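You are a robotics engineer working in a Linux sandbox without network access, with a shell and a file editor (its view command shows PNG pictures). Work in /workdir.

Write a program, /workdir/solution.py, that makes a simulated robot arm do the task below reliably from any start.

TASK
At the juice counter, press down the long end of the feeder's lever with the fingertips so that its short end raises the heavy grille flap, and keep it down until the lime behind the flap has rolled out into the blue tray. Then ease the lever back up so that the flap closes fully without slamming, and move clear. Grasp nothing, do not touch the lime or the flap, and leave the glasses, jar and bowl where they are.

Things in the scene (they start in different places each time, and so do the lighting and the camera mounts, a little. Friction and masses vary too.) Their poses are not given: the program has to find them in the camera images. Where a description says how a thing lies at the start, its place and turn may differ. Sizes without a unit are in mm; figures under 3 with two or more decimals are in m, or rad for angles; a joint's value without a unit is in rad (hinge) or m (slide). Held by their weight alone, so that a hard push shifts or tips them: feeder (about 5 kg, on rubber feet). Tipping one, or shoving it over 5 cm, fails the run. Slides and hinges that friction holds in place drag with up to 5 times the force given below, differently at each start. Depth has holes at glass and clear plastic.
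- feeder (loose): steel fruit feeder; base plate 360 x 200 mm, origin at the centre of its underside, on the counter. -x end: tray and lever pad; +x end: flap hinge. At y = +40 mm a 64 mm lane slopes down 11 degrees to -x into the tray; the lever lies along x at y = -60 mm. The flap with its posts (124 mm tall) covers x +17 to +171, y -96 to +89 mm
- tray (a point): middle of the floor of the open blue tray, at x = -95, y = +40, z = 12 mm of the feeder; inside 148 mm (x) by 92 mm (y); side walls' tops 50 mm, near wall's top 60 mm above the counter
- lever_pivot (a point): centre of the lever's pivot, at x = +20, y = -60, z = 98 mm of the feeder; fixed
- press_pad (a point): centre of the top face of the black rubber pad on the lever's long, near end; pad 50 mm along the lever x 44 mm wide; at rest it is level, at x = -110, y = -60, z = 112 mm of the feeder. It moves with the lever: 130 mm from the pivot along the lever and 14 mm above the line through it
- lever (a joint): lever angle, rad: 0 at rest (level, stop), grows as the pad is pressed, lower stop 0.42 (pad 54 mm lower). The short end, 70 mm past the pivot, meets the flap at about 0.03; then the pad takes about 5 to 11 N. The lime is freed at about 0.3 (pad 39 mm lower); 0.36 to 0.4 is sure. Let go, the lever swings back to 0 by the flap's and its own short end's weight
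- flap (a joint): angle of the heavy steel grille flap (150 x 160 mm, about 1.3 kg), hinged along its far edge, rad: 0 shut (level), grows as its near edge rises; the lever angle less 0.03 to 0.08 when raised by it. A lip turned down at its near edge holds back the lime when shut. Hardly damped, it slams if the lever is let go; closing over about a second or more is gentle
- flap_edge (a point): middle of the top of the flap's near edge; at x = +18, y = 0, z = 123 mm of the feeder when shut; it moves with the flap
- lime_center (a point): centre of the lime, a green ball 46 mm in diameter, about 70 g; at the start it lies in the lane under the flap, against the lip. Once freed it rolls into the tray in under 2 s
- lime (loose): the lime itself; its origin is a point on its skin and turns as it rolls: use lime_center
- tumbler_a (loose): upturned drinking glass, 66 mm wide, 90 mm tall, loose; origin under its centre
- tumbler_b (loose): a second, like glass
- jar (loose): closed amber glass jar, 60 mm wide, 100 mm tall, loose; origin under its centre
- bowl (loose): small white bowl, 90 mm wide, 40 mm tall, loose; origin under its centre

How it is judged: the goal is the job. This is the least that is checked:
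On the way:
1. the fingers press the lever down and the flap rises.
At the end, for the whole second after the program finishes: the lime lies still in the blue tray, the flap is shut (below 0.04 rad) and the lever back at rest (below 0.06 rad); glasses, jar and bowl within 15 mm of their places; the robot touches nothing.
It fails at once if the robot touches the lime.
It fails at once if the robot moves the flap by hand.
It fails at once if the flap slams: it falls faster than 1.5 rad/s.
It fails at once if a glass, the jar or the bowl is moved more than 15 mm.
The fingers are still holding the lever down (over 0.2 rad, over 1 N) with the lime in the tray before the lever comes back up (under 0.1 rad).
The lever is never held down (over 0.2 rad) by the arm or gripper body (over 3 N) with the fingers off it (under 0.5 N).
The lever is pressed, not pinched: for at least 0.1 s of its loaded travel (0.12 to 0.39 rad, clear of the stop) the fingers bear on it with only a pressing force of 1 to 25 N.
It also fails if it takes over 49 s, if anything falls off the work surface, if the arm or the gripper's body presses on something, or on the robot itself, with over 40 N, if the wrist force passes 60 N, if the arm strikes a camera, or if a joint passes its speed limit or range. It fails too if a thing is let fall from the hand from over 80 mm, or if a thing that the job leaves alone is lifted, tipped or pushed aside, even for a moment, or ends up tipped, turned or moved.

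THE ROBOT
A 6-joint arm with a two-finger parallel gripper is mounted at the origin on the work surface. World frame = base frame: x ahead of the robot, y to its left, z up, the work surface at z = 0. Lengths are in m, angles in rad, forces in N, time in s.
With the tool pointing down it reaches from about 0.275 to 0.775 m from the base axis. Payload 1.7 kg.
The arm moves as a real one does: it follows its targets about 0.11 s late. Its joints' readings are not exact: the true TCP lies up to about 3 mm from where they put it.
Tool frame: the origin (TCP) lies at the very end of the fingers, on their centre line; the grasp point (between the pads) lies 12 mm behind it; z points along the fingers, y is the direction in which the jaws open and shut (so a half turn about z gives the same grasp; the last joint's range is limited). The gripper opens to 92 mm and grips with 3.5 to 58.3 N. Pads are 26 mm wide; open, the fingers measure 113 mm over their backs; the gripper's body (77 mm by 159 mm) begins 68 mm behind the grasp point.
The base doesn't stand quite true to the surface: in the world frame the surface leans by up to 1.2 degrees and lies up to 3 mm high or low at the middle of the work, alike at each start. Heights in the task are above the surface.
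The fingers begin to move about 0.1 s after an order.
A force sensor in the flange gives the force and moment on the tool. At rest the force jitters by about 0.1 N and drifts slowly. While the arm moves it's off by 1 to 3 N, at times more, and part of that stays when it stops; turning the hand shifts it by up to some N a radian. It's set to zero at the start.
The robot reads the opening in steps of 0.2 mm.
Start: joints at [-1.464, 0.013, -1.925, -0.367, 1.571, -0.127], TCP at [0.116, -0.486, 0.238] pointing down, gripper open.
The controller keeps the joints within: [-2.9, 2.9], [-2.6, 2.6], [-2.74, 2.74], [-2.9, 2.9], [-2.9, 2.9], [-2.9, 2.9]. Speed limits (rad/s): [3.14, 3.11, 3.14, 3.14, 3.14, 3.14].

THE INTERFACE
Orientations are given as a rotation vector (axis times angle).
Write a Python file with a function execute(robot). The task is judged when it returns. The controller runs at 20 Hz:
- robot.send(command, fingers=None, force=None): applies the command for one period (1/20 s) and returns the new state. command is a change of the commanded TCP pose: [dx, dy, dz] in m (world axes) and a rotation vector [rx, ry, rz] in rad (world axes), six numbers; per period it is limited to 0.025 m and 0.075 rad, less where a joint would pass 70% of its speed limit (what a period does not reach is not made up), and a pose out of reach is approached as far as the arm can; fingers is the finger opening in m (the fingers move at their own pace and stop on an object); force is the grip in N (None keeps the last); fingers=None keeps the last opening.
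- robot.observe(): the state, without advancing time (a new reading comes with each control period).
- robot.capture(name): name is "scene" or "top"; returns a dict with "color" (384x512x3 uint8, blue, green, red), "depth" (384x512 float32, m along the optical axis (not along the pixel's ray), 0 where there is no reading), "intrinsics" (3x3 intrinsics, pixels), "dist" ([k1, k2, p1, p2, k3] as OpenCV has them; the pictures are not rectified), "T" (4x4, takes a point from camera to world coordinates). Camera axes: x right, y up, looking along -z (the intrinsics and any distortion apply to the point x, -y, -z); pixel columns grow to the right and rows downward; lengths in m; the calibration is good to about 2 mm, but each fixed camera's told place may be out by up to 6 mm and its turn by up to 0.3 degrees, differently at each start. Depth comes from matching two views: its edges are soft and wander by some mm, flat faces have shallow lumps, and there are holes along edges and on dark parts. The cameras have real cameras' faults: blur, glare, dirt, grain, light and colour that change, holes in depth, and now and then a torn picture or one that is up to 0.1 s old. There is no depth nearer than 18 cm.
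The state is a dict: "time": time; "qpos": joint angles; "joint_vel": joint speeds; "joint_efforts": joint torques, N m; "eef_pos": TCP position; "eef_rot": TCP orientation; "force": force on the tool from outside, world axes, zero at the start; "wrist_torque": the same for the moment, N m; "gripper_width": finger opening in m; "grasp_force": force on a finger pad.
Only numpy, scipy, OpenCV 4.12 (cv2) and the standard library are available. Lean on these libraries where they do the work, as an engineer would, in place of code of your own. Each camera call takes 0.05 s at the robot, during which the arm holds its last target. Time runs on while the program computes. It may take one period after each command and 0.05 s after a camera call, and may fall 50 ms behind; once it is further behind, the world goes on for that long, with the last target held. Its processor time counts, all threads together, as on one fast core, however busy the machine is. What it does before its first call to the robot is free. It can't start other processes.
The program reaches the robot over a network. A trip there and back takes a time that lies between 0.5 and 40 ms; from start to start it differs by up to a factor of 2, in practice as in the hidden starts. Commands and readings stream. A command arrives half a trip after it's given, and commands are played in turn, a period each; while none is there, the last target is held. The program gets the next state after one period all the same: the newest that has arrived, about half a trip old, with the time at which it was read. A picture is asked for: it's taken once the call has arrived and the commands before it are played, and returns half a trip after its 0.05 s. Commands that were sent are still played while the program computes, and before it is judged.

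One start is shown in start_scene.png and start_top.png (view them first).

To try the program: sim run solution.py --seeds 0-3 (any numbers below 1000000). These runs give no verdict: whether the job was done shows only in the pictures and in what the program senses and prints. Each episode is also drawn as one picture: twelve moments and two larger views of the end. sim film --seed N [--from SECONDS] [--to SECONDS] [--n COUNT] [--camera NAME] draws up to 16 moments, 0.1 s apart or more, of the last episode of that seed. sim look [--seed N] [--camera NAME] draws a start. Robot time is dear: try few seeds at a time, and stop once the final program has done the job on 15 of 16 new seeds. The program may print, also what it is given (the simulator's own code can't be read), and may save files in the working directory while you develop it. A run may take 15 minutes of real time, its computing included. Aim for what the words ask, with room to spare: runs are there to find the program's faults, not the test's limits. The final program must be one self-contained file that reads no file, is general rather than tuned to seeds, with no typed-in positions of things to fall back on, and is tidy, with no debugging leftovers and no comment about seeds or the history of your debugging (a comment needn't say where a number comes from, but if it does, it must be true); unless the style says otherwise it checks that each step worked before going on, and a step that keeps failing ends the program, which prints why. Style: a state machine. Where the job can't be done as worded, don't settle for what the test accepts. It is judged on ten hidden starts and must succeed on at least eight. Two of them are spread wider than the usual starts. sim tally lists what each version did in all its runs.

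View /workdir/start_scene.png

View /workdir/start_top.png

```bash
cd /workdir; ls -la; sim --help; sim run --help; sim look --help; python3 -c "import matplotlib; print('mpl')"; nproc
```

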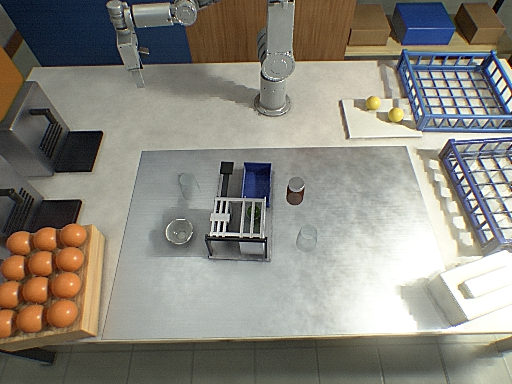

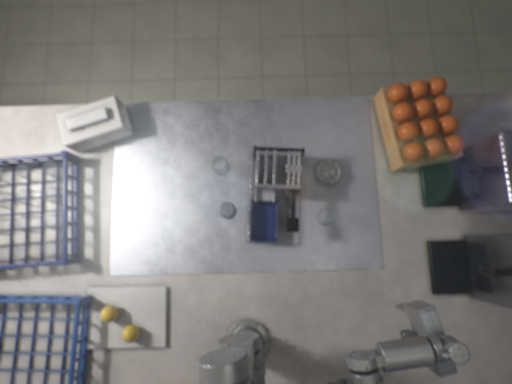

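```text
total 576
drwxr-xr-x  3 agent agent   4096 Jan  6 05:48 .
drwxr-xr-x 23 root  root    4096 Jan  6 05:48 ..
drwxr-xr-x  2 agent agent   4096 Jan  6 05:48 pics
-rw-r--r--  1 agent agent 346417 Jan  1  1970 start_scene.png
-rw-r--r--  1 agent agent 227367 Jan  1  1970 start_top.png
usage: sim [-h] {run,look,film,tally} ...

positional arguments:
  {run,look,film,tally}

options:
  -h, --help            show this help message and exit
usage: sim run [-h] [--seeds SEEDS] [--film] program

positional arguments:
  program

options:
  -h, --help     show this help message and exit
  --seeds SEEDS
  --film
usage: sim look [-h] [--seed SEED] [--camera CAMERA]

options:
  -h, --help       show this help message and exit
  --seed SEED
  --camera CAMERA
4
Traceback (most recent call last):
  File "<string>", line 1, in <module>
    import matplotlib; print('mpl')
    ^^^^^^^^^^^^^^^^^
ModuleNotFoundError: No module named 'matplotlib'
```

```bash
cd /workdir; mkdir -p dev; cat > dev/grab.py <<'E'
import numpy as np, pickle, time, os
def execute(robot):
    out={'scene':[], 'top':[]}
    s=robot.observe(); print(s)
    for i in range(4):
        for n in out: out[n].append(robot.capture(n))
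    print(robot.observe()['time'])
    k=len([f for f in os.listdir('/workdir/dev') if f.endswith('.pkl')])
    pickle.dump(out,open('/workdir/dev/g%d_%d.pkl'%(k,int(abs(out['top'][0]['T'][0,3])*1e5)),'wb'))
    for n in out: print(n,out[n][0]['T'],out[n][0]['intrinsics'],out[n][0]['dist'])
E
sim run dev/grab.py --seeds 0-1; ls . dev pics; sim look --seed 5; sim tally
```

```text
seed 0: ran (1.85 s)
  peaks (forces smoothed over 0.04 s; joint_speed as a share of its limit): {'wrist_N': 0.02, 'joint_speed': 0.0}
  printed:
    {'time': 0.0, 'qpos': array([-1.46381491,  0.01329383, -1.92600082, -0.36720008,  1.57079846,
           -0.12681982]), 'joint_vel': array([ 1.05219411e-03, -4.11879672e-04, -1.78705848e-03, -5.14152444e-04,
           -1.49381130e-03,  5.16395855e-05]), 'joint_efforts': array([ 2.14766869e-01, -1.34137264e+01,  1.30608112e+01, -3.17308736e+00,
            3.49521478e-03,  6.43793408e-03]), 'eef_pos': array([ 0.11581041, -0.48613104,  0.23795891]), 'eef_rot': array([-2.46464779e+00,  1.94660738e+00,  1.42479667e-03]), 'force': array([0., 0., 0.]), 'wrist_torque': array([-3.28223160e-05, -4.61820472e-04,  2.79360006e-04]), 'grasp_force': 0.0, 'gripper_width': 0.09195900000000001}
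    0.5417
    scene [[ 0.03360053 -0.83602418  0.54766284  1.14878238]
     [ 0.9994327   0.02936588 -0.01648987 -0.06549148]
     [-0.00229667  0.54790622  0.83653661  1.04838851]
     [ 0.          0.          0.          1.        ]] [[345.12         0.         263.21733333]
     [  0.         344.74666667 191.98      ]
     [  0.           0.           1.        ]] [-5.457e-02  6.415e-02  2.800e-04 -1.000e-05 -2.073e-02]
    top [[ 0.01101445  0.98945438 -0.14442548  0.36349266]
     [-0.99990565  0.01208411  0.00653112 -0.03583089]
     [ 0.0082075   0.14433992  0.98949413  1.24074382]
     [ 0.          0.          0.          1.        ]] [[313.928   0.    257.972]
     [  0.    313.528 191.516]
     [  0.      0.      1.   ]] [-5.412e-02  6.110e-02 -9.800e-04 -9.000e-05 -2.060e-02]
seed 1: ran (1.86 s)
  peaks (forces smoothed over 0.04 s; joint_speed as a share of its limit): {'wrist_N': 0.02, 'joint_speed': 0.0}
  printed:
    {'time': 0.0, 'qpos': array([-1.46380581,  0.01330217, -1.92601351, -0.36720914,  1.57080103,
           -0.12679575]), 'joint_vel': array([-0.00037965,  0.00059747, -0.00148167,  0.00026142,  0.00249057,
            0.0018583 ]), 'joint_efforts': array([  0.218155  , -13.4342144 ,  13.06854413,  -3.17076707,
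             0.02076036,   0.01473792]), 'eef_pos': array([ 0.11581515, -0.48612751,  0.23795034]), 'eef_rot': array([-2.46462510e+00,  1.94661942e+00,  1.43509504e-03]), 'force': array([0., 0., 0.]), 'wrist_torque': array([0.00535276, 0.0035683 , 0.00201698]), 'grasp_force': 0.0, 'gripper_width': 0.09195900000000001}
    0.55
    scene [[ 0.02134077 -0.85543878  0.51746406  1.13293872]
     [ 0.99961553  0.02742143  0.00410615 -0.0447398 ]
     [-0.01770217  0.51717749  0.85569509  1.04885331]
     [ 0.          0.          0.          1.        ]] [[345.12         0.         263.21733333]
     [  0.         344.74666667 191.98      ]
     [  0.           0.           1.        ]] [-5.457e-02  6.415e-02  2.800e-04 -1.000e-05 -2.073e-02]
    top [[ 0.01454251  0.9886815  -0.14932319  0.36263098]
     [-0.99930521  0.01949628  0.03176468 -0.01530043]
     [ 0.0343164   0.14875751  0.98827809  1.22247586]
     [ 0.          0.          0.          1.        ]] [[313.928   0.    257.972]
     [  0.    313.528 191.516]
     [  0.      0.      1.   ]] [-5.412e-02  6.110e-02 -9.800e-04 -9.000e-05 -2.060e-02]
2 run
.:
dev
pics
start_scene.png
start_top.png

dev:
g0_36263.pkl
g1_36349.pkl
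grab.py

pics:
picture: /workdir/pics/look_1.png
version 1, dev/grab.py: 2 runs, on seeds 0-1; peak wrist force 0 N, highest fall 0 mm, largest shift of a thing to be left alone 0 mm
The program as it stands hasn't run.
```

```bash
cd /workdir; sim run dev/grab.py --seeds 2-9 | grep ^seed; cat > dev/v.py <<'E'
import pickle,glob,cv2,numpy as np
for i,f in enumerate(sorted(glob.glob('dev/g*.pkl'))):
    d=pickle.load(open(f,'rb'))
    rows=[]
    for n in ('scene','top'):
        c=d[n][0]; dd=c['depth']
        v=cv2.applyColorMap(np.clip((dd-0.95)/0.4*255,0,255).astype(np.uint8),cv2.COLORMAP_TURBO); v[dd==0]=0
        sl=(slice(110,320),slice(140,380)) if n=='scene' else (slice(80,290),slice(150,390))
        rows.append(np.hstack([cv2.resize(x[sl],None,fx=3,fy=3,interpolation=cv2.INTER_CUBIC) for x in (c['color'],v)]))
    cv2.imwrite('dev/v%d.png'%i,np.vstack(rows))
ims=[pickle.load(open(f,'rb'))['scene'][0]['color'] for f in sorted(glob.glob('dev/g*.pkl'))][:9]
cv2.imwrite('dev/all.png',np.vstack([np.hstack(ims[i:i+3]) for i in (0,3,6)]))
E
python3 dev/v.py
```

View /workdir/dev/all.png

View /workdir/dev/v0.png

```text
seed 2: ran (1.92 s)
seed 3: ran (1.86 s)
seed 4: ran (1.86 s)
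seed 5: ran (1.84 s)
seed 6: ran (1.85 s)
seed 7: ran (1.89 s)
seed 8: ran (1.87 s)
seed 9: ran (1.92 s)
```

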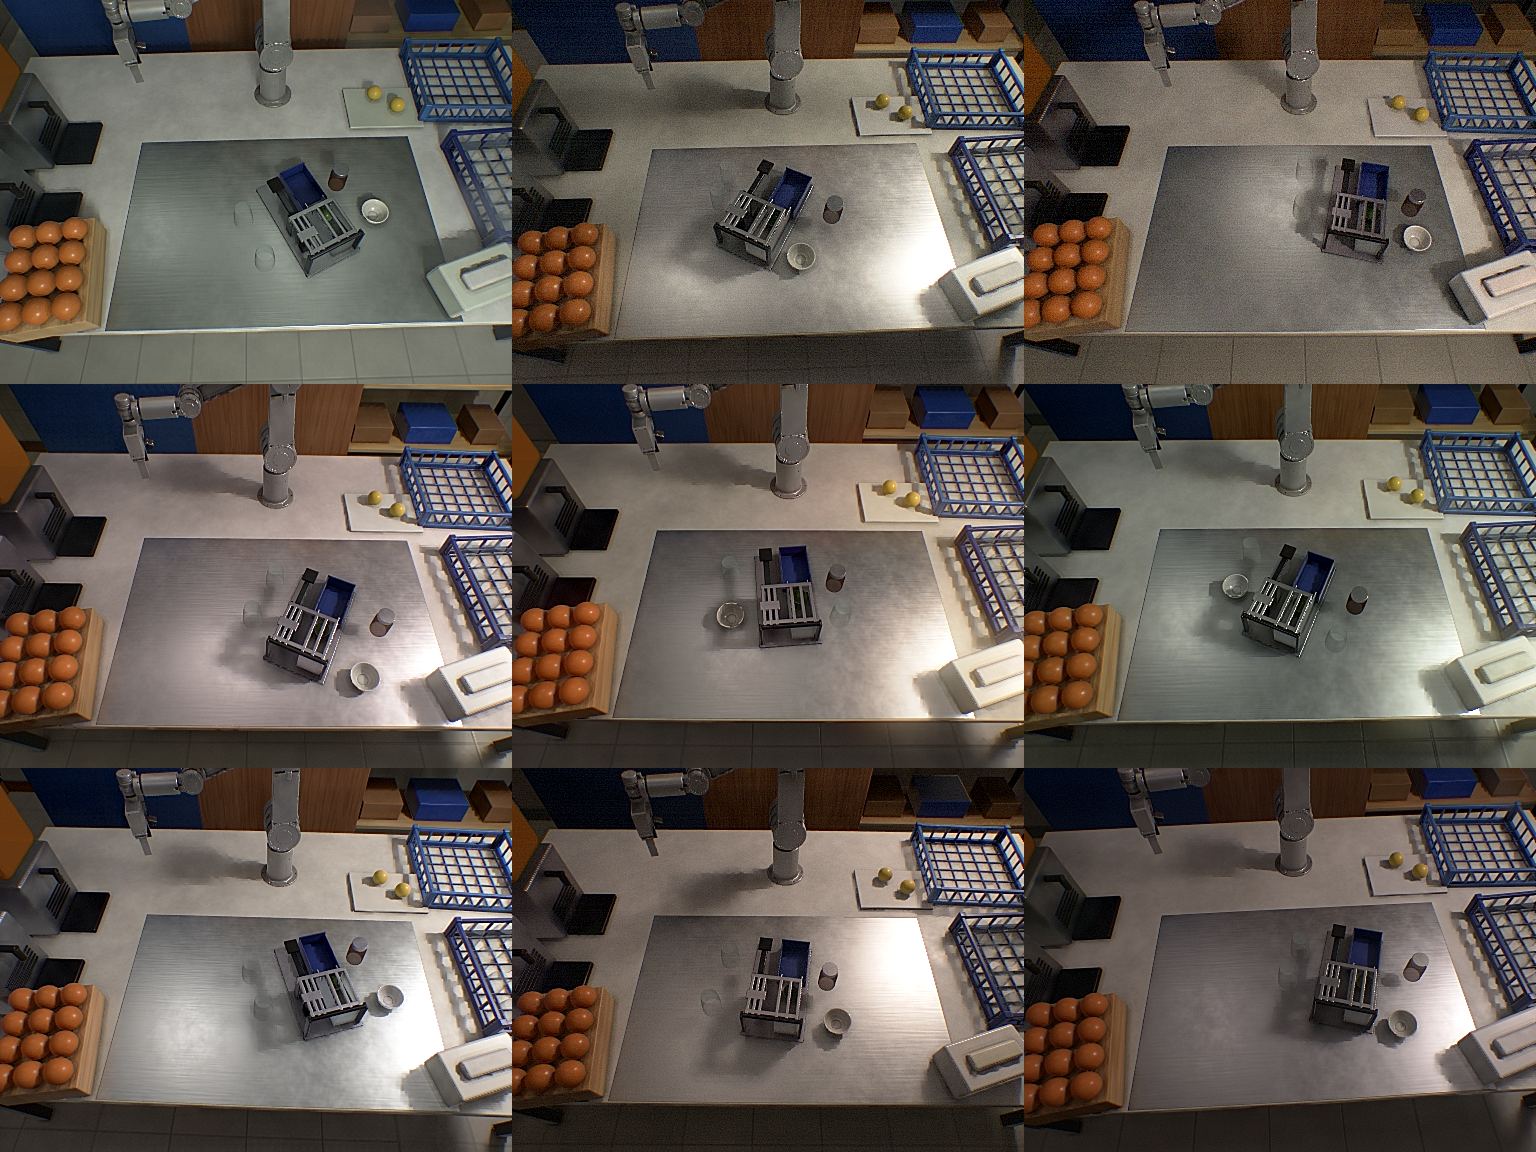

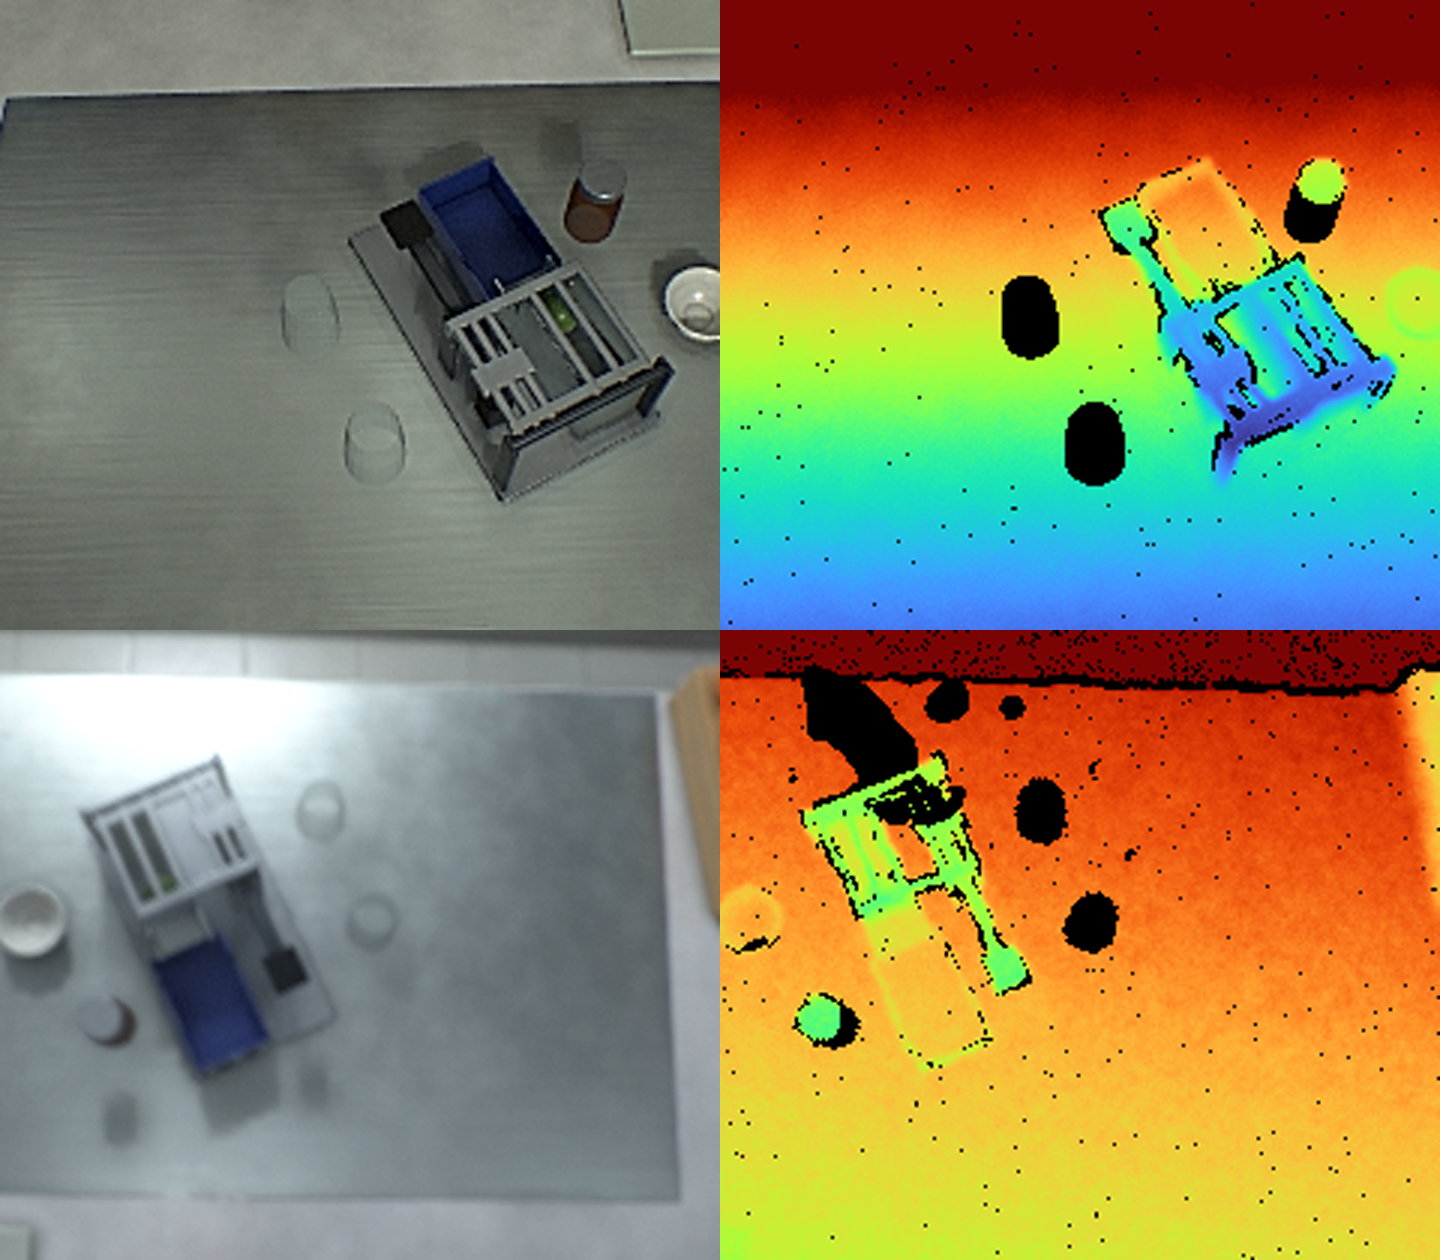

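```bash
cd /workdir; cat > dev/h.py <<'E'
import pickle,glob,cv2,numpy as np
def cloud(cs):
    c=cs[0]; D=np.stack([x['depth'] for x in cs]); ok=D>0
    d=np.where(ok.sum(0)>=2,D.sum(0)/np.maximum(ok.sum(0),1),0)
    col=np.median(np.stack([x['color'] for x in cs]),0)
    u,v=np.meshgrid(np.arange(512),np.arange(384))
    n=cv2.undistortPoints(np.stack([u,v],-1).reshape(-1,1,2).astype(np.float32),c['intrinsics'],c['dist']).reshape(384,512,2)
    r=np.stack([n[...,0],-n[...,1],-np.ones((384,512))],-1)@c['T'][:3,:3].T
    P=c['T'][:3,3]+r*d[...,None]
    return P,d>0,col
tiles=[]
for i,f in enumerate(sorted(glob.glob('dev/g*.pkl'))):
    d=pickle.load(open(f,'rb')); row=[]
    for n in d:
        P,ok,col=cloud(d[n])
        m=ok&(P[...,0]>.2)&(P[...,0]<.85)&(abs(P[...,1])<.4)
        p=P[m]; A=np.c_[p[:,:2]-[.5,0],np.ones(len(p))]; w=abs(p[:,2])<.03
        for t in (.012,.008,.005,.005):
            k=np.linalg.lstsq(A[w],p[w,2],rcond=None)[0]; w=abs(A@k-p[:,2])<t
        h=p[:,2]-A@k
        print(i,n,k.round(4),h[w].std().round(4))
        H=np.zeros((325,400,3),np.uint8); C=H.copy()
        o=np.argsort(h); cc=col[m][o]; p=p[o]; h=h[o]
        hc=cv2.applyColorMap(np.clip(h/0.14*255,0,255).astype(np.uint8)[:,None],cv2.COLORMAP_TURBO)[:,0]
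        a=((.85-p[:,0])/.002).astype(int); b=((.4-p[:,1])/.002).astype(int)
        for j in range(len(a)):
            H[a[j]:a[j]+2,b[j]:b[j]+2]=hc[j]; C[a[j]:a[j]+2,b[j]:b[j]+2]=cc[j]
        row+=[H,C]
    tiles.append(np.hstack(row))
cv2.imwrite('dev/h0.png',np.vstack(tiles[:4]));cv2.imwrite('dev/h1.png',np.vstack(tiles[4:8]))
E
python3 dev/h.py
```

View /workdir/dev/h0.png

```text
0 scene [-0.0099 -0.0058 -0.0023] 0.0017
0 top [-0.0116 -0.0031 -0.0011] 0.0021
1 scene [-0.0138 -0.0046 -0.0002] 0.0018
1 top [-0.0141 -0.0084  0.0077] 0.002
2 scene [-0.0131 -0.0099  0.001 ] 0.0018
2 top [-0.0117 -0.0074 -0.0084] 0.0021
3 scene [-0.0148 -0.0083  0.0088] 0.0017
3 top [-0.0124 -0.0064 -0.0061] 0.0021
4 scene [-0.0111 -0.0098 -0.002 ] 0.0018
4 top [-0.0132 -0.0125  0.0038] 0.0021
5 scene [-0.0141 -0.0045  0.0024] 0.0017
5 top [-0.011  -0.0077  0.006 ] 0.002
6 scene [-0.008  -0.012  -0.0051] 0.0018
6 top [-0.0126 -0.0091  0.0032] 0.0021
7 scene [-0.0101 -0.007   0.0035] 0.0018
7 top [-0.0093 -0.0108 -0.0022] 0.002
8 scene [-0.0148 -0.0061 -0.0028] 0.0017
8 top [-0.0073 -0.008  -0.0052] 0.0021
9 scene [-0.0113 -0.0046 -0.0023] 0.0017
9 top [-0.0111 -0.0097  0.0045] 0.0021
```

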